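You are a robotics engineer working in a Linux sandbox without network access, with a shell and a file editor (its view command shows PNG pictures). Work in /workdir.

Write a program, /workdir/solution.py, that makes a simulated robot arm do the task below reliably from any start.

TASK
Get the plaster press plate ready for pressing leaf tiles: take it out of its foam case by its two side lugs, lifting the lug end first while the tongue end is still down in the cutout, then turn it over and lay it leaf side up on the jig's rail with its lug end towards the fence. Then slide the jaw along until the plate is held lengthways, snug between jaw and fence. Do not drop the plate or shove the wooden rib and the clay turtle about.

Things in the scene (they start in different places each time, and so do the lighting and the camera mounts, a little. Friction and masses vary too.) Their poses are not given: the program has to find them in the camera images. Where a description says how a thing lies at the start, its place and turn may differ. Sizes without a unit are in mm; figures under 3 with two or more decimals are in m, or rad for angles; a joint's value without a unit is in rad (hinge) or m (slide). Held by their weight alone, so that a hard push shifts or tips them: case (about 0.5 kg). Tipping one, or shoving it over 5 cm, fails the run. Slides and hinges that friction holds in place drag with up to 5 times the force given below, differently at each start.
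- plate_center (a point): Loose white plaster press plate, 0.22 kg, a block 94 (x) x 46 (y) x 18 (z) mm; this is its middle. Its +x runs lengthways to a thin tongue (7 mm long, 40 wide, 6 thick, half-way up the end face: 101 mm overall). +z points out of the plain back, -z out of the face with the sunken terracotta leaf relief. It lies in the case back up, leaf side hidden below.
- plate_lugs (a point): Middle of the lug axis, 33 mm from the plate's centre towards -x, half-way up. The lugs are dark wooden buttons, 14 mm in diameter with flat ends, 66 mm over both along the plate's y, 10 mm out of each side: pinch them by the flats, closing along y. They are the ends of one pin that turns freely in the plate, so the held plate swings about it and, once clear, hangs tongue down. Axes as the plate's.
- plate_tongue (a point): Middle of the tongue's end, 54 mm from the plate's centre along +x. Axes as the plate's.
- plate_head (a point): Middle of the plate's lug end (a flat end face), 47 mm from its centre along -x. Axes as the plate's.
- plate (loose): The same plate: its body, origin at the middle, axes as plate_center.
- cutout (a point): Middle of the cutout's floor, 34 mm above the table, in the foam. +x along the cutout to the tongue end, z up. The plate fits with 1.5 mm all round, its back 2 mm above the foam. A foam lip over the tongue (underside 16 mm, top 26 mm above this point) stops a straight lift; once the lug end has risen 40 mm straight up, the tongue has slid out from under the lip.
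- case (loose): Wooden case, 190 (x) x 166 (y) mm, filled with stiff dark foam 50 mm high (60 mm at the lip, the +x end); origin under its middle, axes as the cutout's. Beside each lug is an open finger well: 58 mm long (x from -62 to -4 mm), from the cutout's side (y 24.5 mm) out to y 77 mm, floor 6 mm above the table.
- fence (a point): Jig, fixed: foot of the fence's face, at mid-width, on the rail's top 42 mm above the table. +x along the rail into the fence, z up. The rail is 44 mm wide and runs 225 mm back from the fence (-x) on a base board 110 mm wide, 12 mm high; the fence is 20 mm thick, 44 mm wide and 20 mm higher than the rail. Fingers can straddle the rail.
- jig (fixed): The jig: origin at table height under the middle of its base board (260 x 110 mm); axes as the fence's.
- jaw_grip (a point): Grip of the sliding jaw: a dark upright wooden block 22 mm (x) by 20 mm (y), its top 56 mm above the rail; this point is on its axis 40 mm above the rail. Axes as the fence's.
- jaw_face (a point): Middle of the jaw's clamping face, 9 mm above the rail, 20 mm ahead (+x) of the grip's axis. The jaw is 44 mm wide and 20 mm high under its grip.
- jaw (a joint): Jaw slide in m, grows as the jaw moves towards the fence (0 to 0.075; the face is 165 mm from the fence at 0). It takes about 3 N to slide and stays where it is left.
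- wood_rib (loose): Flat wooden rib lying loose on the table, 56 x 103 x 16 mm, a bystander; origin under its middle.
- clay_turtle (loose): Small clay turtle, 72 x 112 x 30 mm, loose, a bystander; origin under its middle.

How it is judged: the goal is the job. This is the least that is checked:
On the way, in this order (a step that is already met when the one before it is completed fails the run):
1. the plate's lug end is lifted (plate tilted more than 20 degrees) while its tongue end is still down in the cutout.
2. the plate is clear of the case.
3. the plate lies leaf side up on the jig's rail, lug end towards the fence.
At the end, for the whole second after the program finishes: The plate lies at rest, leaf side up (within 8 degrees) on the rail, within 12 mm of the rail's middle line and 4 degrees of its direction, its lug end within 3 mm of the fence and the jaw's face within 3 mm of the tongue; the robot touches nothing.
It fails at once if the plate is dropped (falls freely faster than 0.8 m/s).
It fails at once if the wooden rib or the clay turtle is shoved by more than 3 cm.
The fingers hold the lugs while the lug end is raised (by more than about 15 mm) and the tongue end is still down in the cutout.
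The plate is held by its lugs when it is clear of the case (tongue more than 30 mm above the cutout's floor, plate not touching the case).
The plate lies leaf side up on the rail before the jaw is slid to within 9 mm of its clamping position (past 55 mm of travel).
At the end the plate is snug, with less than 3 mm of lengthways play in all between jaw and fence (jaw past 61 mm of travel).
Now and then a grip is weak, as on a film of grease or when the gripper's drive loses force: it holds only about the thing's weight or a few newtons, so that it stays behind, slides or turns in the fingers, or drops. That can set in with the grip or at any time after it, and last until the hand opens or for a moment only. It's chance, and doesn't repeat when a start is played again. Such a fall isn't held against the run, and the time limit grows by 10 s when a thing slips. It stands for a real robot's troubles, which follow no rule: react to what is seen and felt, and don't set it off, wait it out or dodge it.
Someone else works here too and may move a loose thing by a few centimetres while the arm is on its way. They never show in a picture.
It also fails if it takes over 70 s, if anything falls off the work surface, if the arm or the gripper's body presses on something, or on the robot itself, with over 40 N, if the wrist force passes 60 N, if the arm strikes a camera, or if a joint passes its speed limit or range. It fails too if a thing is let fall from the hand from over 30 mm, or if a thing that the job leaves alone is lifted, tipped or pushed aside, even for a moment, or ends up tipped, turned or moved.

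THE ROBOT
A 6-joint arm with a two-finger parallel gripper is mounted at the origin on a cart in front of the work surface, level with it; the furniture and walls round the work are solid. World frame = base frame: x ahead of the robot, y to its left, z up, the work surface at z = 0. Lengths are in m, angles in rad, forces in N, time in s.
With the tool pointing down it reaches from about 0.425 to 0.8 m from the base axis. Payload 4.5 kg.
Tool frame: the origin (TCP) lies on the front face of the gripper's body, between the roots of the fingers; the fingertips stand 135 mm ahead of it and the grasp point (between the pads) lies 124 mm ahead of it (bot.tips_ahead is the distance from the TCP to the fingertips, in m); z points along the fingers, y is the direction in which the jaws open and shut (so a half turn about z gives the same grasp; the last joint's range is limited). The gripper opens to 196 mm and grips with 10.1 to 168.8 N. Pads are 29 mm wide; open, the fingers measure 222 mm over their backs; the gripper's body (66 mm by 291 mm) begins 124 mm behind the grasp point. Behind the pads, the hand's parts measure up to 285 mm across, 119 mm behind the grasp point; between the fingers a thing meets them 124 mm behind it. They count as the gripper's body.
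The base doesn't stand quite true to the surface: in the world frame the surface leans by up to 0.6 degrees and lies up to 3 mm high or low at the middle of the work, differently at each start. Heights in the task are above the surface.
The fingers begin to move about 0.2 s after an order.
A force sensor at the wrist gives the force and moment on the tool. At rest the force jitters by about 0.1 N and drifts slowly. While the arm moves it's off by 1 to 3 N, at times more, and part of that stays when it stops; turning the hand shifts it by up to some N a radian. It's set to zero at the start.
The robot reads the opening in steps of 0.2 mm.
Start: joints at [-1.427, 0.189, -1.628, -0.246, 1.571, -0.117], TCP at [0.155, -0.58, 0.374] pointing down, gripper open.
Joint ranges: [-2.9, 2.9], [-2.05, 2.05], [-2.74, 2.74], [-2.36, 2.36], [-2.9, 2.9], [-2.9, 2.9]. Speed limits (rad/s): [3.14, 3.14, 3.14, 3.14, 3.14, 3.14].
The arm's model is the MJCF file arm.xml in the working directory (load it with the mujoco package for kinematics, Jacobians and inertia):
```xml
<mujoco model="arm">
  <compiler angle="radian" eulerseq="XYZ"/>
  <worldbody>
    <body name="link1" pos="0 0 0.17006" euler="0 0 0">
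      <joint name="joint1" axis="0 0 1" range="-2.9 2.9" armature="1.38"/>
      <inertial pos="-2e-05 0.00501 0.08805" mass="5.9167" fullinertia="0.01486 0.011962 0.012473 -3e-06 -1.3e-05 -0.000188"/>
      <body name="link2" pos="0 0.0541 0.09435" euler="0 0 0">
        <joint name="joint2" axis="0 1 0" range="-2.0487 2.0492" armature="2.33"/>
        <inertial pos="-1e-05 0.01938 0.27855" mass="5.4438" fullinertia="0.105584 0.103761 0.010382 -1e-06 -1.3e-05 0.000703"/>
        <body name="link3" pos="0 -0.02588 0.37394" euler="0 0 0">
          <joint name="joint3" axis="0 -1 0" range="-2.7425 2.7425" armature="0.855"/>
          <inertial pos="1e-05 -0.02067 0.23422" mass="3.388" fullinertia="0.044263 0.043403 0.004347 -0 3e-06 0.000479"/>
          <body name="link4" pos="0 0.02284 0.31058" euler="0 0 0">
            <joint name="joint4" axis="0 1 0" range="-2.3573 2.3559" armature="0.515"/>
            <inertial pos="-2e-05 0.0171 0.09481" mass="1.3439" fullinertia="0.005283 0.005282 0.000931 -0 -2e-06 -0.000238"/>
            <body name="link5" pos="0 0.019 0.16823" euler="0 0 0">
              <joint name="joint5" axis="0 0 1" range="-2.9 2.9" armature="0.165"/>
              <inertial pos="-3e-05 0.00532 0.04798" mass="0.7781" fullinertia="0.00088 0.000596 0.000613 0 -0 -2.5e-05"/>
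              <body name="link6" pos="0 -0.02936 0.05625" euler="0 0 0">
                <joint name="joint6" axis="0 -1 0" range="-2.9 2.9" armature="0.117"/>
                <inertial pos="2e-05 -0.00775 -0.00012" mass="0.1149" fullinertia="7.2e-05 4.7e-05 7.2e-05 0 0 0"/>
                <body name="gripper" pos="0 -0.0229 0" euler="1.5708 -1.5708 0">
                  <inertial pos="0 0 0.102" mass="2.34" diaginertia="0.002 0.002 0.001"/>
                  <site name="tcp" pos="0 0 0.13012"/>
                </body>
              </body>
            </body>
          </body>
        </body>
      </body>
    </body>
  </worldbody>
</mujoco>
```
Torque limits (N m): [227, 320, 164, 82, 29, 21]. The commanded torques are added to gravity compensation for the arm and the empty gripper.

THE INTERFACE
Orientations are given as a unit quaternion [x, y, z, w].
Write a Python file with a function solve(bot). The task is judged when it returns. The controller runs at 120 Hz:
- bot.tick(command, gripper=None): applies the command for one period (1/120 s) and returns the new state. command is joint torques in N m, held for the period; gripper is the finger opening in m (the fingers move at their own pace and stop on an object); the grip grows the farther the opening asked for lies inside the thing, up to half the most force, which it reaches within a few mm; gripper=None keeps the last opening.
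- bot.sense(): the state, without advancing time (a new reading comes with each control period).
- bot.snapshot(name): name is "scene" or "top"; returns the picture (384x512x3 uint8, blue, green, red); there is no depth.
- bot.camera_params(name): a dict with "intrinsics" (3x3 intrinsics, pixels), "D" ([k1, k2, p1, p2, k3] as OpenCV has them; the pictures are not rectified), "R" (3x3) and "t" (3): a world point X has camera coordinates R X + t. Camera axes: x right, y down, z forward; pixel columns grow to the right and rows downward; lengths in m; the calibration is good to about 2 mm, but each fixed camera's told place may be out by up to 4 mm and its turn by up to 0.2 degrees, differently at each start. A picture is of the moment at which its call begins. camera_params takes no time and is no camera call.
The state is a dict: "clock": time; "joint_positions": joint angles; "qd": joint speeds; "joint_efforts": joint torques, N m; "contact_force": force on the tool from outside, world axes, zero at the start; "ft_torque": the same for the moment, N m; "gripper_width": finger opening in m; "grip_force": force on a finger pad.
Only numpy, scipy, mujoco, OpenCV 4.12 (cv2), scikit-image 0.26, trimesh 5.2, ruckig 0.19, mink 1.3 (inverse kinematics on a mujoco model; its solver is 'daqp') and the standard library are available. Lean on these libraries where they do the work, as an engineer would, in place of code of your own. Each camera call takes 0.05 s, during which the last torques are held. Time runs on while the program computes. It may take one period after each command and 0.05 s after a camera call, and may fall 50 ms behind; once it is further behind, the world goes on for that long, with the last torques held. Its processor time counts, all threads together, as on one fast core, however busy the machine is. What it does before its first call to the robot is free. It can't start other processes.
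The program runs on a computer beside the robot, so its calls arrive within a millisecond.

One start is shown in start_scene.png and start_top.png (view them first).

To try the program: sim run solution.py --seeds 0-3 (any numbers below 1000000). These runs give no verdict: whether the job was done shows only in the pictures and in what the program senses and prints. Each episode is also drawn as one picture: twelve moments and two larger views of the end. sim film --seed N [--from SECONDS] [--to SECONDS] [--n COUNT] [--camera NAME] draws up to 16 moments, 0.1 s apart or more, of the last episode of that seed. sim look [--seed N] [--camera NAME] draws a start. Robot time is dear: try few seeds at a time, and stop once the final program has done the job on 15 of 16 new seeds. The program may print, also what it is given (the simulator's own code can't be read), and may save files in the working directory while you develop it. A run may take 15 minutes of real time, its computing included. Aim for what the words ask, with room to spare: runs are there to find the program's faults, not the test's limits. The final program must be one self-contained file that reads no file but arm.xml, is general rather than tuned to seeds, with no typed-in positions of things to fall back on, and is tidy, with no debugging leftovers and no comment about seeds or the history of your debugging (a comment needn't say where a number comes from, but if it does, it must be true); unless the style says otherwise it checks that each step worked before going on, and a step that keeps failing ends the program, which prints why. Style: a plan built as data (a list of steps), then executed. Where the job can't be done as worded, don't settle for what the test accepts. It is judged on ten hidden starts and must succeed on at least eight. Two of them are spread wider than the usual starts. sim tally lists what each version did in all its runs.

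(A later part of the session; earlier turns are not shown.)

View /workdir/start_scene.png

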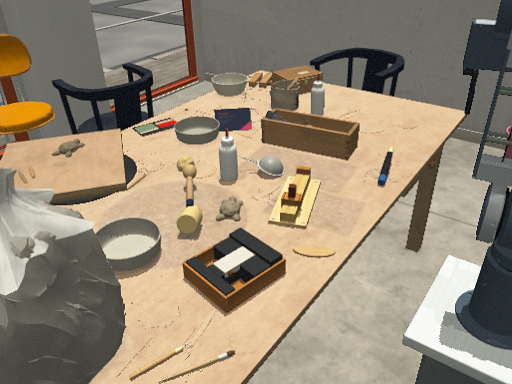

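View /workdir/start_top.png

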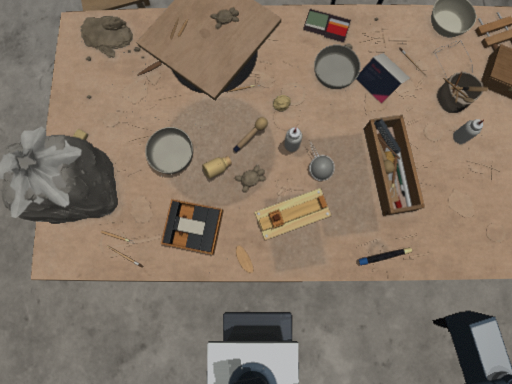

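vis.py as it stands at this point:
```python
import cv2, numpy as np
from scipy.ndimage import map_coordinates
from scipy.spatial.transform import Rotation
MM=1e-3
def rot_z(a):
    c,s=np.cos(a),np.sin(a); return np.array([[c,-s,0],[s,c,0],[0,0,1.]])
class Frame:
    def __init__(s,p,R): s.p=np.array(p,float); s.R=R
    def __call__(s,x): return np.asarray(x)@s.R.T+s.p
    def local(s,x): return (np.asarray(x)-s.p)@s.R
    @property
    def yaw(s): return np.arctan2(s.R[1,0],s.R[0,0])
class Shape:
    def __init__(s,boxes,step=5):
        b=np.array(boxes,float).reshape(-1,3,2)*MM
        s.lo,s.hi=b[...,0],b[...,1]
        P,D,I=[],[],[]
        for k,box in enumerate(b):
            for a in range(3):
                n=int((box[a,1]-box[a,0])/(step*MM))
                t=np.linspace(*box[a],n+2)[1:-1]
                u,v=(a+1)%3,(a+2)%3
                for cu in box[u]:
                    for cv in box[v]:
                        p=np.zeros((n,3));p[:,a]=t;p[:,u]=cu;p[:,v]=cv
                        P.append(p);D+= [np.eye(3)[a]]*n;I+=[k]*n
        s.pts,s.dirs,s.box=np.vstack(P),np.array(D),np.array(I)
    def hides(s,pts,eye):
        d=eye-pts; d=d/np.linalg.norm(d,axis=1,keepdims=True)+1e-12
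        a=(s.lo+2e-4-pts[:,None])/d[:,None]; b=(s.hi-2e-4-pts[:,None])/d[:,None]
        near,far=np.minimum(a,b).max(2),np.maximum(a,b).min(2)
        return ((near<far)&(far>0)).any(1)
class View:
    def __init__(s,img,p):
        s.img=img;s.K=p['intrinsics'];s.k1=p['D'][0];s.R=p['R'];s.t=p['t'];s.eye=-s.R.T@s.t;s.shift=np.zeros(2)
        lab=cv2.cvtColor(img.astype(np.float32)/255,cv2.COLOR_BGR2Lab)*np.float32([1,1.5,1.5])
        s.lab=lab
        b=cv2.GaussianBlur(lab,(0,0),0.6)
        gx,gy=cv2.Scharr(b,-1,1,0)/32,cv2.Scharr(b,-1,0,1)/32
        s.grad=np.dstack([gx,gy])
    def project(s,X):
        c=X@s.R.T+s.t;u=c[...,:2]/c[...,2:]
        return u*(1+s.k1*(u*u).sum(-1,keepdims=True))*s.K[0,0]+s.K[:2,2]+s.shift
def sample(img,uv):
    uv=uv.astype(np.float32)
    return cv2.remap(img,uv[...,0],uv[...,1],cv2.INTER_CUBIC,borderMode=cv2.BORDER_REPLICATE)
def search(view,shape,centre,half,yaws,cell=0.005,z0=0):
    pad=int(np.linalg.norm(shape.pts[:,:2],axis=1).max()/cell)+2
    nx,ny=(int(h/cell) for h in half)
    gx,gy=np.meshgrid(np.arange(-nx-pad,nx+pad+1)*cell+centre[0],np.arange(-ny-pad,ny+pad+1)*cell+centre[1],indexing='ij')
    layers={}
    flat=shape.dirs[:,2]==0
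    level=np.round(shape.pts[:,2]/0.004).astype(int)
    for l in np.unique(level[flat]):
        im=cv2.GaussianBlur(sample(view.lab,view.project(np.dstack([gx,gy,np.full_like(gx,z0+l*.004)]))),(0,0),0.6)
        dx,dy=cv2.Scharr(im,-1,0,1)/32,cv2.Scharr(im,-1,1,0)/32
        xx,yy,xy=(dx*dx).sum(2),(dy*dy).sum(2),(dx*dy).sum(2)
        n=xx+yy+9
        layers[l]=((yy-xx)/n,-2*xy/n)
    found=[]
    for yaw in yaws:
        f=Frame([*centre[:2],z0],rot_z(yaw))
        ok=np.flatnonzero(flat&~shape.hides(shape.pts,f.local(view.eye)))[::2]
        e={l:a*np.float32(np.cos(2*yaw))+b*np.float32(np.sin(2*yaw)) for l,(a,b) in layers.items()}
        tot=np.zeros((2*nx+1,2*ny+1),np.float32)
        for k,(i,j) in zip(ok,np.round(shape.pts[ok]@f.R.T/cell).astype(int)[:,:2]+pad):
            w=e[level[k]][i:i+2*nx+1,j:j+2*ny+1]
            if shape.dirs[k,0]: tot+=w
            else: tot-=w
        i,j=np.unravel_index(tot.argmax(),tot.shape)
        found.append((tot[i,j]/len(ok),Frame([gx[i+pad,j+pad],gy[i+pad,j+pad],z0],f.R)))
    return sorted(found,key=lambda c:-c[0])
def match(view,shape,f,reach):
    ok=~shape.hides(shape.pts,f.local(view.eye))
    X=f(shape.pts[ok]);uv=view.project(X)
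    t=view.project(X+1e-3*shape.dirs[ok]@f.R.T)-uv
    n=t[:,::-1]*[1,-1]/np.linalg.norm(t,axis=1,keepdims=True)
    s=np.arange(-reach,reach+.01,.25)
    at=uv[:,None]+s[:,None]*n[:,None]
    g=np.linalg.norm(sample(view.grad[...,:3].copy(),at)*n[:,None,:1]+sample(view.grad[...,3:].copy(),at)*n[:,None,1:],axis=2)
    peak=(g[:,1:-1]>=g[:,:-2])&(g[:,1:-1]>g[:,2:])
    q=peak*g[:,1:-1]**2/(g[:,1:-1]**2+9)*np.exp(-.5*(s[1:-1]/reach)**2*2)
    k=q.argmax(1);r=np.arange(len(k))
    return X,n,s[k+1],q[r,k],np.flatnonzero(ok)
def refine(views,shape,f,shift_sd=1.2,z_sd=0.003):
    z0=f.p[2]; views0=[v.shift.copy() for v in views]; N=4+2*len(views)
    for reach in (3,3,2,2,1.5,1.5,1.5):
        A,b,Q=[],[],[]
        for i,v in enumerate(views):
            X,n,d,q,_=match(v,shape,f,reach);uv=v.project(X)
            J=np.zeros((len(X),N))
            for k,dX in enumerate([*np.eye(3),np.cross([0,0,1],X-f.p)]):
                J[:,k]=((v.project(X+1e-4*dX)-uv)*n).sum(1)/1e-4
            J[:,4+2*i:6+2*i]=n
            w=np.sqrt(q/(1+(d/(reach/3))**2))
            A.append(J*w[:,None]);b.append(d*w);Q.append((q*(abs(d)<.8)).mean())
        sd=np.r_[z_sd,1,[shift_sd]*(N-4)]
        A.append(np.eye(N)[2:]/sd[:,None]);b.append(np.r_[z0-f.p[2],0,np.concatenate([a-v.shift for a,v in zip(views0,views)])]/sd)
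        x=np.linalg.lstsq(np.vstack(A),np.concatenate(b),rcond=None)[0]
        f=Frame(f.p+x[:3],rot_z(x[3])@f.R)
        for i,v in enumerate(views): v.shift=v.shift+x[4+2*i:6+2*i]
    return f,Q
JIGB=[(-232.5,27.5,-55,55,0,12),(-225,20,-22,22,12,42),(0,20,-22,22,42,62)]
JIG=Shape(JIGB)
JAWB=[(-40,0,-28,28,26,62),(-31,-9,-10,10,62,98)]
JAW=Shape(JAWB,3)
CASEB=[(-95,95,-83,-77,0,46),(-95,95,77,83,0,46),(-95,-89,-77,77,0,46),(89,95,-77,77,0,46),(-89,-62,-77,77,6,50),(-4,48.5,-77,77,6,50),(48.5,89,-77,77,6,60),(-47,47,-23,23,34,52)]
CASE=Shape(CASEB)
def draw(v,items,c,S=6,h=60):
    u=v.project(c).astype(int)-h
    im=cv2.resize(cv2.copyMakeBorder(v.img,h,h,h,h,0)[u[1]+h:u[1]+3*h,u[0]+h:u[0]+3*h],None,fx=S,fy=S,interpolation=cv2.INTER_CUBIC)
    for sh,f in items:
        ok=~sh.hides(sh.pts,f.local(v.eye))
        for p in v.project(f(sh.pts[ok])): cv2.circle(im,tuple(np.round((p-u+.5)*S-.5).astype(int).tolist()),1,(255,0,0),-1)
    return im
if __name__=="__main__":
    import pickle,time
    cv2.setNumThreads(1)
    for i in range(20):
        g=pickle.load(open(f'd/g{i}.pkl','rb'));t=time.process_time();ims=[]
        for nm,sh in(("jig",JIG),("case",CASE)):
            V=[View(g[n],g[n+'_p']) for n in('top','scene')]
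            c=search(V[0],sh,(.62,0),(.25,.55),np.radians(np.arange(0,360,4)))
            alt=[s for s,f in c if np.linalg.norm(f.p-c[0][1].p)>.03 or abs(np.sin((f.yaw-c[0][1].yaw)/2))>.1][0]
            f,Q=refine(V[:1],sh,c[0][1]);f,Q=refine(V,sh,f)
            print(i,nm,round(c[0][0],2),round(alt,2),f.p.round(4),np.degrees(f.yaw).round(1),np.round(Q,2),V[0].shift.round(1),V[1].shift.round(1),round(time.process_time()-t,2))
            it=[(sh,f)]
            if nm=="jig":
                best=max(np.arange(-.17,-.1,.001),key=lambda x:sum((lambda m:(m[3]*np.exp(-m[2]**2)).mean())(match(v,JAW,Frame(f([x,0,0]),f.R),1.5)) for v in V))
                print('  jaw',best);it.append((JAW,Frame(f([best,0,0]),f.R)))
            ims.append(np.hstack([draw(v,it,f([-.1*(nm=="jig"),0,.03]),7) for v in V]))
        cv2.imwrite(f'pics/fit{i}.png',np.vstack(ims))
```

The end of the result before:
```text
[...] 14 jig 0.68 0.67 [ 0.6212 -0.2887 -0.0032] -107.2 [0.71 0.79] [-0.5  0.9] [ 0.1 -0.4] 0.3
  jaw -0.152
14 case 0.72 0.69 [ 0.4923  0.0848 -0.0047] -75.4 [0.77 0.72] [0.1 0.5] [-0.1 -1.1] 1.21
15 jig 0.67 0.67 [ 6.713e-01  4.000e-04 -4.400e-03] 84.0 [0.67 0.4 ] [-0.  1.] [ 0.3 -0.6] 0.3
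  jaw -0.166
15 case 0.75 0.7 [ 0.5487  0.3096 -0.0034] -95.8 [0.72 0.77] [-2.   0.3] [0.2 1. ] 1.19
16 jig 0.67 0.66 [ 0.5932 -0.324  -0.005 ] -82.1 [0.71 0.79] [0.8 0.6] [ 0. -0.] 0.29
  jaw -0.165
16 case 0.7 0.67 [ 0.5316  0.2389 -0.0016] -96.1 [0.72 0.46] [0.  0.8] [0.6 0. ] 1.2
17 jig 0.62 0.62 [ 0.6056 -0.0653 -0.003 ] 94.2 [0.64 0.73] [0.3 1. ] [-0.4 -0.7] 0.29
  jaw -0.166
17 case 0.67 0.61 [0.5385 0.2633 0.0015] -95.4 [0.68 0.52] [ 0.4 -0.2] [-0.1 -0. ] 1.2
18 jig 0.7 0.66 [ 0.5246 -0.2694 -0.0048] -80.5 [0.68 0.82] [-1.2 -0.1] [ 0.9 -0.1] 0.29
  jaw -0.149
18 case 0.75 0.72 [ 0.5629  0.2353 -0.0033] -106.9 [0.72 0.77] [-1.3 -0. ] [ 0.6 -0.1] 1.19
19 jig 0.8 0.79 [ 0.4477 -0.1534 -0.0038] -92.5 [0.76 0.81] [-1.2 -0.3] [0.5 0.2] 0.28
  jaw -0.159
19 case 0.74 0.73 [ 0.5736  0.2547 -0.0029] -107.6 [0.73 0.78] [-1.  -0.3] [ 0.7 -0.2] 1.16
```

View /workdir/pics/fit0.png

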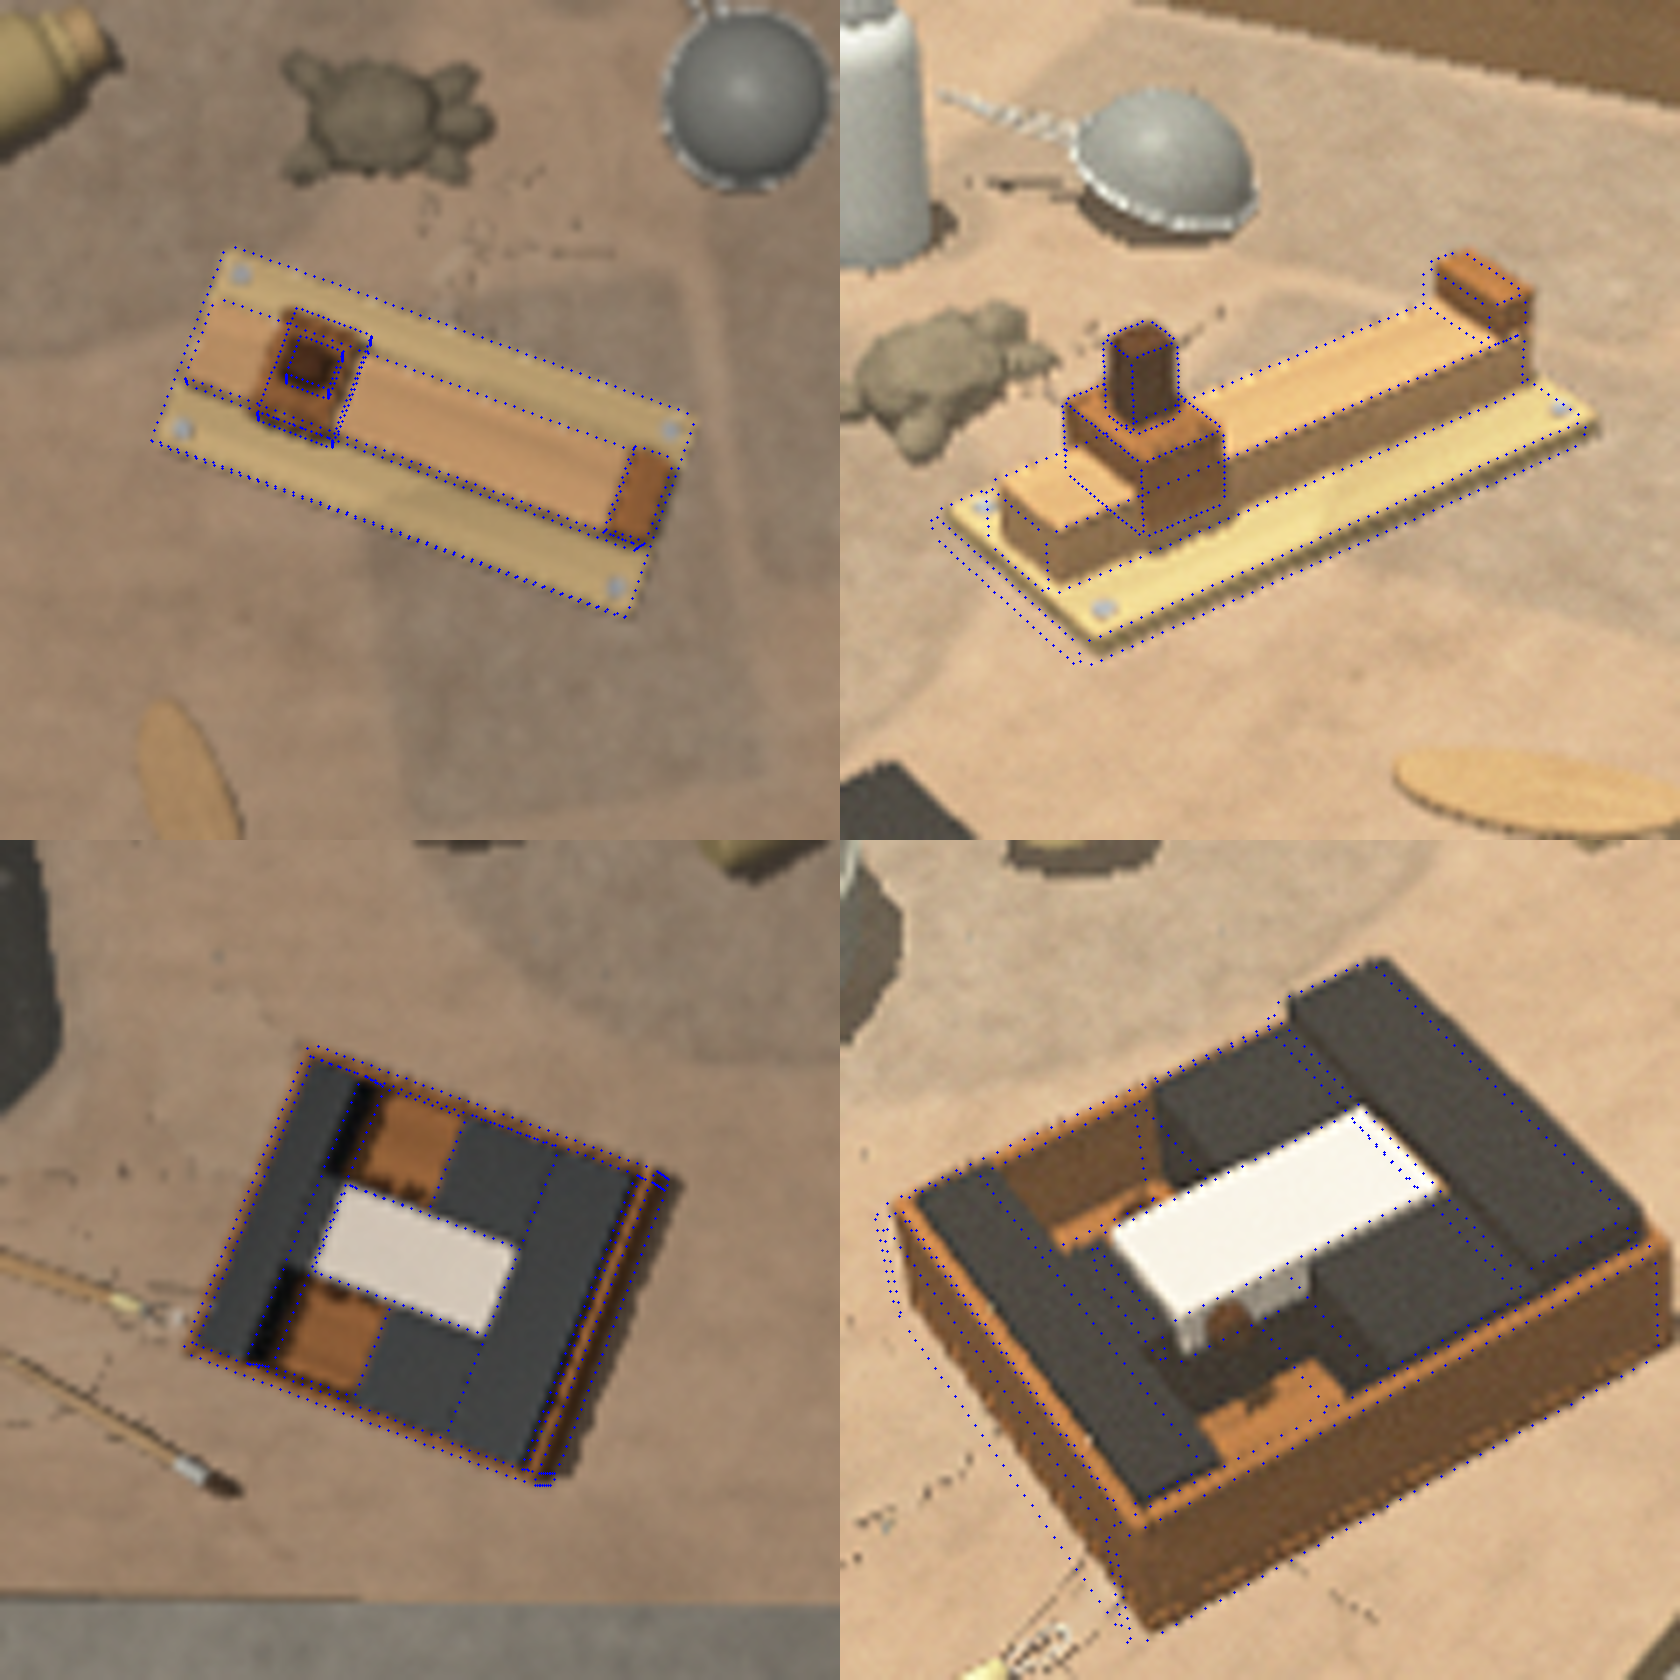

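```bash
cd /workdir; cat > vis.py <<'E'
import cv2, numpy as np
MM=1e-3
def rot_z(a):
    c,s=np.cos(a),np.sin(a); return np.array([[c,-s,0],[s,c,0],[0,0,1.]])
class Frame:
    def __init__(s,p,R): s.p=np.array(p,float); s.R=R
    def __call__(s,x): return np.asarray(x)@s.R.T+s.p
    def local(s,x): return (np.asarray(x)-s.p)@s.R
    @property
    def yaw(s): return np.arctan2(s.R[1,0],s.R[0,0])
class Shape:
    def __init__(s,boxes,step=6,light=(),dark=()):
        b=np.array(boxes,float).reshape(-1,3,2)*MM
        s.lo,s.hi=b[...,0],b[...,1]
        s.light,s.dark=np.array(light)*MM,np.array(dark)*MM
        P,D=[],[]
        for k,box in enumerate(b):
            for a in range(3):
                n=int((box[a,1]-box[a,0])/(step*MM))
                t=np.linspace(*box[a],n+2)[1:-1]
                u,v=(a+1)%3,(a+2)%3
                for cu in box[u]:
                    for cv in box[v]:
                        p=np.zeros((n,3));p[:,a]=t;p[:,u]=cu;p[:,v]=cv
                        P.append(p);D+= [np.eye(3)[a]]*n
        s.pts,s.dirs=np.vstack(P),np.array(D)
    def hides(s,pts,eye):
        d=(eye-pts+1e-9).T[:,None]
        a=((s.lo+2e-4).T[:,:,None]-pts.T[:,None])/d; b=((s.hi-2e-4).T[:,:,None]-pts.T[:,None])/d
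        near,far=np.minimum(a,b).max(0),np.maximum(a,b).min(0)
        return ((near<far)&(far>0)).any(0)
class View:
    def __init__(s,img,p):
        s.img=img;s.K=p['intrinsics'];s.k1=p['D'][0];s.R=p['R'];s.t=p['t'];s.eye=-s.R.T@s.t;s.shift=np.zeros(2)
        s.lab=cv2.cvtColor(img.astype(np.float32)/255,cv2.COLOR_BGR2Lab)*np.float32([1,1.5,1.5])
        b=cv2.GaussianBlur(s.lab,(0,0),0.6)
        s.gx,s.gy=cv2.Scharr(b,-1,1,0)/32,cv2.Scharr(b,-1,0,1)/32
    def project(s,X):
        c=X@s.R.T+s.t;u=c[...,:2]/c[...,2:]
        return u*(1+s.k1*(u*u).sum(-1,keepdims=True))*s.K[0,0]+s.K[:2,2]+s.shift
    def edges(s,shape,f):
        ok=~shape.hides(shape.pts,f.local(s.eye))
        X=f(shape.pts[ok]);uv=s.project(X)
        t=s.project(X+1e-3*shape.dirs[ok]@f.R.T)-uv
        return X,uv,t[:,::-1]*[1,-1]/np.linalg.norm(t,axis=1,keepdims=True)
    def contrast(s,uv,n,off):
        at=uv[:,None]+off
        return np.linalg.norm(sample(s.gx,at)*n[:,None,:1]+sample(s.gy,at)*n[:,None,1:],axis=2)
def sample(img,uv):
    uv=uv.astype(np.float32)
    return cv2.remap(img,uv[...,0],uv[...,1],cv2.INTER_CUBIC,borderMode=cv2.BORDER_REPLICATE)
def search(view,shape,centre,half,yaws,cell=0.005,z0=0):
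    pad=int(np.linalg.norm(shape.pts[:,:2],axis=1).max()/cell)+2
    nx,ny=(int(h/cell) for h in half)
    gx,gy=np.meshgrid(np.arange(-nx-pad,nx+pad+1)*cell+centre[0],np.arange(-ny-pad,ny+pad+1)*cell+centre[1],indexing='ij')
    layers={}
    flat=shape.dirs[:,2]==0
    pts,dirs=shape.pts[flat][::2],shape.dirs[flat][::2]
    for z in np.unique(np.r_[pts[:,2],shape.light[:,2],shape.dark[:,2]]):
        im=cv2.GaussianBlur(sample(view.lab,view.project(np.dstack([gx,gy,np.full_like(gx,z0+z)]))),(0,0),0.6)
        dx,dy=cv2.Scharr(im,-1,0,1)/32,cv2.Scharr(im,-1,1,0)/32
        xx,yy,xy=(dx*dx).sum(2),(dy*dy).sum(2),(dx*dy).sum(2)
        n=xx+yy+9
        layers[z]=((yy-xx)/n,-2*xy/n,im[...,0]/100)
    found=[]
    for yaw in yaws:
        f=Frame([*centre[:2],z0],rot_z(yaw))
        def total(P,maps):
            t=np.zeros((2*nx+1,2*ny+1),np.float32)
            for z,(i,j,_) in zip(P[:,2],np.round(P@f.R.T/cell).astype(int)+pad): t+=maps[z][i:i+2*nx+1,j:j+2*ny+1]
            return t
        ok=~shape.hides(pts,f.local(view.eye))
        e={l:a*np.float32(np.cos(2*yaw))+b*np.float32(np.sin(2*yaw)) for l,(a,b,_) in layers.items()}
        L={l:v[2] for l,v in layers.items()}
        tot=(total(pts[ok&(dirs[:,0]>0)],e)-total(pts[ok&(dirs[:,1]>0)],e))/int(ok.sum())+total(shape.light,L)/len(shape.light)-total(shape.dark,L)/len(shape.dark)
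        i,j=np.unravel_index(tot.argmax(),tot.shape)
        found.append((tot[i,j],Frame([gx[i+pad,j+pad],gy[i+pad,j+pad],z0],f.R)))
    return sorted(found,key=lambda c:-c[0])
def match(view,shape,f,reach):
    X,uv,n=view.edges(shape,f)
    s=np.arange(-reach,reach+.01,.25)
    g=view.contrast(uv,n,s[:,None]*n[:,None])
    peak=(g[:,1:-1]>=g[:,:-2])&(g[:,1:-1]>g[:,2:])
    q=peak*g[:,1:-1]**2/(g[:,1:-1]**2+9)*np.exp(-(s[1:-1]/reach)**2)
    k=q.argmax(1);r=np.arange(len(k))
    return X,n,s[k+1],q[r,k]
def align(view,shape,f,reach=6):
    _,uv,n=view.edges(shape,f)
    off=np.mgrid[-reach:reach+1,-reach:reach+1].reshape(2,-1).T
    g=view.contrast(uv,n,off)
    view.shift=view.shift+off[np.sqrt(g).mean(0).argmax()]
def refine(views,shape,f,shift_sd=1.2,z_sd=0.003,prior=None):
    z0=0; views0=[np.zeros(2) for v in views]; N=4+2*len(views)
    for reach in (2.5,2.5,2,2,1.5,1.5,1.5):
        A,b,Q=[],[],[]
        for i,v in enumerate(views):
            X,n,d,q=match(v,shape,f,reach);uv=v.project(X)
            J=np.zeros((len(X),N))
            for k,dX in enumerate([*np.eye(3),np.cross([0,0,1],X-f.p)]):
                J[:,k]=((v.project(X+1e-4*dX)-uv)*n).sum(1)/1e-4
            J[:,4+2*i:6+2*i]=n
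            w=np.sqrt(q/(1+(d/(reach/3))**2))
            A.append(J*w[:,None]);b.append(d*w);Q.append((q*np.exp(-(d/.7)**2)).mean())
        sd=np.r_[z_sd,1,[shift_sd]*(N-4)]
        A.append(np.eye(N)[2:]/sd[:,None]);b.append(np.r_[z0-f.p[2],0,np.concatenate([a-v.shift for a,v in zip(views0,views)])]/sd)
        x=np.linalg.lstsq(np.vstack(A),np.concatenate(b),rcond=None)[0]
        f=Frame(f.p+x[:3],rot_z(x[3])@f.R)
        for i,v in enumerate(views): v.shift=v.shift+x[4+2*i:6+2*i]
    return f,Q
def jig(bx=-232.5,re=-225): return Shape([(bx,bx+260,-55,55,0,12),(re,20,-22,22,12,42),(0,20,-22,22,42,62)],
   light=[(x,0,42) for x in(-215,-100,-70,-40,-15)],dark=[(10,-10,62),(10,10,62),(-175,-12,62),(-175,12,62)])
def jaw(w=28,z=26,l=40): return Shape([(-l,0,-w,w,z,62),(-31,-9,-10,10,62,98)],3)
def case(h=46,lip=48.5,o=0): return Shape([(o-95,o+95,-83,-77,0,h),(o-95,o+95,77,83,0,h),(o-95,o-89,-77,77,0,h),(o+89,o+95,-77,77,0,h),(o-89,-62,-77,77,6,50),(-4,lip,-77,77,6,50),(lip,o+89,-77,77,6,60),(-47,47,-23,23,34,52)],
   light=[(x,0,52) for x in(-35,0,35)]+[(-28,y,6) for y in(-52,52)],dark=[(x,y,50) for x in(-76,25) for y in(-52,52)]+[(68,0,60)])
def draw(v,items,c,S=6,h=60):
    u=v.project(c).astype(int)-h
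    im=cv2.resize(cv2.copyMakeBorder(v.img,h,h,h,h,0)[u[1]+h:u[1]+3*h,u[0]+h:u[0]+3*h],None,fx=S,fy=S,interpolation=cv2.INTER_CUBIC)
    for sh,f in items:
        for p in v.edges(sh,f)[1]: cv2.circle(im,tuple(np.round((p-u+.5)*S-.5).astype(int).tolist()),1,(255,0,0),-1)
    return im
if __name__=="__main__":
    import pickle,time
    cv2.setNumThreads(1);JAW=jaw();res={'jig':[],'case':[],'jaw':[]}
    for i in range(20):
        g=pickle.load(open(f'd/g{i}.pkl','rb'));t=time.process_time();ims=[]
        for nm,sh in(("jig",jig()),("case",case())):
            V=[View(g[n],g[n+'_p']) for n in('top','scene')]
            c=search(V[0],sh,(.62,0),(.25,.55),np.radians(np.arange(0,360,4)))
            alt=[s for s,f in c if np.linalg.norm(f.p-c[0][1].p)>.03 or abs(np.sin((f.yaw-c[0][1].yaw)/2))>.1][0]
            f,Q=refine(V[:1],sh,c[0][1]);align(V[1],sh,f);f,Q=refine(V,sh,f)
            print(i,nm,round(c[0][0],2),round(alt,2),(f.p*1e3).round(1),np.degrees(f.yaw).round(1),np.round(Q,2),V[0].shift.round(1),V[1].shift.round(1),round(time.process_time()-t,2))
            it=[(sh,f)];res[nm].append((V,f))
            if nm=="jig":
                best=max(np.arange(-.17,-.1,.001),key=lambda x:sum((lambda m:(m[3]*np.exp(-m[2]**2)).mean())(match(v,JAW,Frame(f([x,0,0]),f.R),1.5)) for v in V))
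                print('  jaw',round(best,3));it.append((JAW,Frame(f([best,0,0]),f.R)));res['jaw'].append((V,it[-1][1]))
            ims.append(np.hstack([draw(v,it,f([-.1*(nm=="jig"),0,.03]),7) for v in V]))
        cv2.imwrite(f'pics/fit{i}.png',np.vstack(ims))
    def ev(nm,sh): return round(np.mean([refine(V,sh,f)[1] for V,f in res[nm]]),3)
    for h in(42,44,46,48):print('h',h,ev('case',case(h=h)))
    for h in(47,48.5,50):print('lip',h,ev('case',case(lip=h)))
    for h in(-2,0,2):print('o',h,ev('case',case(o=h)))
    for h in(-235,-232.5,-230):print('bx',h,ev('jig',jig(bx=h)))
    for h in(26,28,30):print('w',h,ev('jaw',jaw(w=h)))
    for h in(22,26,30):print('z',h,ev('jaw',jaw(z=h)))
    for h in(38,40,42):print('l',h,ev('jaw',jaw(l=h)))
E
python vis.py
```

View /workdir/pics/fit0.png

```text
0 jig 0.99 0.74 [ 564.8 -189.6   -3.6] -110.2 [0.57 0.68] [-1.3 -0.9] [1.3 0.4] 0.33
  jaw -0.149
0 case 1.14 0.97 [529.4 301.5   0.7] -109.5 [0.58 0.62] [-0.6 -1.1] [1.1 0.4] 0.73
1 jig 0.99 0.81 [ 477.1 -193.8   -1.9] -88.5 [0.67 0.59] [-0.6  0.7] [-0.3  0.2] 0.21
  jaw -0.16
1 case 1.13 0.9 [603.3 254.9  -2.6] -71.8 [0.55 0.61] [-1.5  1.6] [-0.1  0.8] 0.61
2 jig 0.99 0.84 [ 508.5 -224.5   -5.5] -104.2 [0.56 0.61] [ 0.2 -0.5] [0.2 1.4] 0.2
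  jaw -0.157
2 case 1.11 0.94 [609.5 223.2  -2.8] -106.5 [0.63 0.62] [ 0.1 -0.5] [0.2 1.5] 0.6
3 jig 0.95 0.85 [ 547.1 -403.    -3.4] -89.3 [0.5  0.68] [0.4 0.5] [-0.5  0.3] 0.21
  jaw -0.158
3 case 1.03 0.88 [602.  201.1  -1.8] -86.9 [0.61 0.63] [0.9 0.2] [-0.6 -0.1] 0.61
4 jig 0.93 0.82 [ 550.3 -330.8   -0.9] -90.9 [0.53 0.73] [-0.5  1.1] [-0.3 -1. ] 0.21
  jaw -0.159
4 case 1.17 0.92 [583.6 206.9   0.7] -106.8 [0.63 0.65] [0.3 0.9] [ 0.1 -0.6] 0.63
5 jig 1.0 0.87 [ 594.1 -320.7   -2.6] -100.7 [0.48 0.68] [-0.5  1.2] [-0.5  0.1] 0.22
  jaw -0.158
5 case 1.12 0.91 [506.6 187.7  -1.4] -98.7 [0.59 0.68] [-0.7  1.5] [-0.3  0.2] 0.64
6 jig 0.75 0.74 [ 593.9 -371.    -1.7] -75.8 [0.53 0.63] [-0.3  0.8] [ 0.1 -0.5] 0.18
  jaw -0.167
6 case 0.98 0.79 [531.7 104.9   0.7] -95.0 [0.61 0.63] [-0.2  1.1] [-0.1 -0.4] 0.58
7 jig 0.96 0.79 [ 492.9 -302.5   -4.2] -99.1 [0.5  0.68] [-0.6 -0.5] [0.7 1. ] 0.2
  jaw -0.162
7 case 1.07 0.9 [ 5.588e+02  2.396e+02 -1.000e-01] -101.2 [0.62 0.65] [-0.2 -0.6] [0.3 0.5] 0.63
8 jig 0.94 0.83 [ 524.1 -336.4   -1.7] -99.6 [0.44 0.72] [-0.1  0.9] [-0.3 -0.5] 0.21
  jaw -0.164
8 case 1.04 0.88 [506.9 276.2  -0.7] -78.5 [0.6  0.64] [0.1 1. ] [-0.4 -0.5] 0.64
9 jig 1.06 0.9 [ 586.3 -355.3   -3.6] -107.3 [0.59 0.73] [ 0.1 -1. ] [1.  0.6] 0.22
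  jaw -0.168
9 case 1.02 0.86 [605.7 181.7  -3.4] -78.9 [0.65 0.68] [-0.1 -1.1] [0.9 0.7] 0.61
10 jig 0.97 0.83 [ 475.1 -309.5   -1.5] -96.6 [0.52 0.62] [-0.4  0.3] [ 0.1 -0. ] 0.2
  jaw -0.156
10 case 1.13 0.93 [546.3 125.4  -1.1] -104.1 [0.64 0.61] [-0.8  0.4] [ 0.3 -0.1] 0.62
11 jig 0.95 0.82 [ 540.9 -358.1   -4.1] -89.4 [0.55 0.49] [-0.2  0.9] [-0.1  0.3] 0.21
  jaw -0.155
11 case 1.12 0.99 [530.  141.5  -3.7] -108.9 [0.59 0.54] [0.4 0.6] [-0.2  0.4] 0.64
12 jig 0.97 0.89 [ 519.5 -322.4   -1. ] -88.3 [0.62 0.71] [-0.7 -0.1] [-0.  -0.8] 0.21
  jaw -0.166
12 case 1.15 0.94 [ 6.105e+02  2.245e+02 -3.000e-01] -103.0 [0.63 0.63] [-0.1 -0.5] [ 0.4 -0.6] 0.64
13 jig 0.88 0.75 [ 627.4 -211.7   -1.4] -77.4 [0.51 0.67] [-0.6 -0.5] [0.7 0.2] 0.21
  jaw -0.166
13 case 1.11 0.9 [512.3 248.8   0.6] -99.6 [0.61 0.63] [-0.1 -0.5] [0.8 0.1] 0.62
14 jig 1.01 0.83 [ 619.8 -288.    -1.4] -107.1 [0.53 0.66] [-0.3  0.6] [-0.2 -0.1] 0.22
  jaw -0.153
14 case 1.14 0.95 [491.8  85.5  -2.8] -75.4 [0.7  0.59] [0.3 0.4] [-0.1 -0.7] 0.64
15 jig 0.87 0.8 [ 646.  -207.6   -4.3] -96.1 [0.45 0.7 ] [-1.6 -0.1] [0.9 1.3] 0.23
  jaw -0.162
15 case 1.11 0.88 [548.5 309.9  -2.7] -95.8 [0.62 0.67] [-1.8  0.3] [0.3 1.1] 0.67
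16 jig 0.88 0.84 [ 592.3 -323.7   -2.7] -82.1 [0.54 0.67] [0.8 0.4] [-0.2  0.4] 0.21
  jaw -0.165
16 case 1.13 0.85 [531.7 243.7  -1.7] -96.2 [0.62 0.64] [1.4 0.8] [-0.1  0.4] 0.63
17 jig 0.84 0.74 [ 621.1 -271.3   -2.2] -85.9 [0.47 0.61] [-0.1  1.2] [-0.7 -0.2] 0.23
  jaw -0.166
17 case 0.94 0.79 [5.450e+02 2.612e+02 4.000e-01] -95.4 [0.59 0.65] [-0.3  1.7] [-0.7 -0. ] 0.65
18 jig 0.87 0.82 [ 523.8 -268.7   -2.7] -80.5 [0.55 0.65] [-1.  -0.2] [0.8 0.3] 0.22
  jaw -0.149
18 case 1.17 0.96 [562.7 235.5  -2.4] -106.9 [0.63 0.65] [-1.2 -0.1] [0.6 0.1] 0.65
19 jig 0.98 0.88 [ 447.4 -152.9   -2.5] -92.5 [0.63 0.69] [-1.1 -0.3] [0.5 0.4] 0.22
  jaw -0.159
19 case 1.1 0.91 [573.4 254.5  -1.8] -107.6 [0.64 0.67] [-1.  -0.3] [0.7 0.1] 0.63
h 42 0.552
h 44 0.601
h 46 0.626
h 48 0.601
lip 47 0.611
lip 48.5 0.626
lip 50 0.625
o -2 0.591
o 0 0.626
o 2 0.587
bx -235 0.571
bx -232.5 0.598
bx -230 0.609
w 26 0.508
w 28 0.555
w 30 0.489
z 22 0.547
z 26 0.555
z 30 0.562
l 38 0.537
l 40 0.556
l 42 0.535
```

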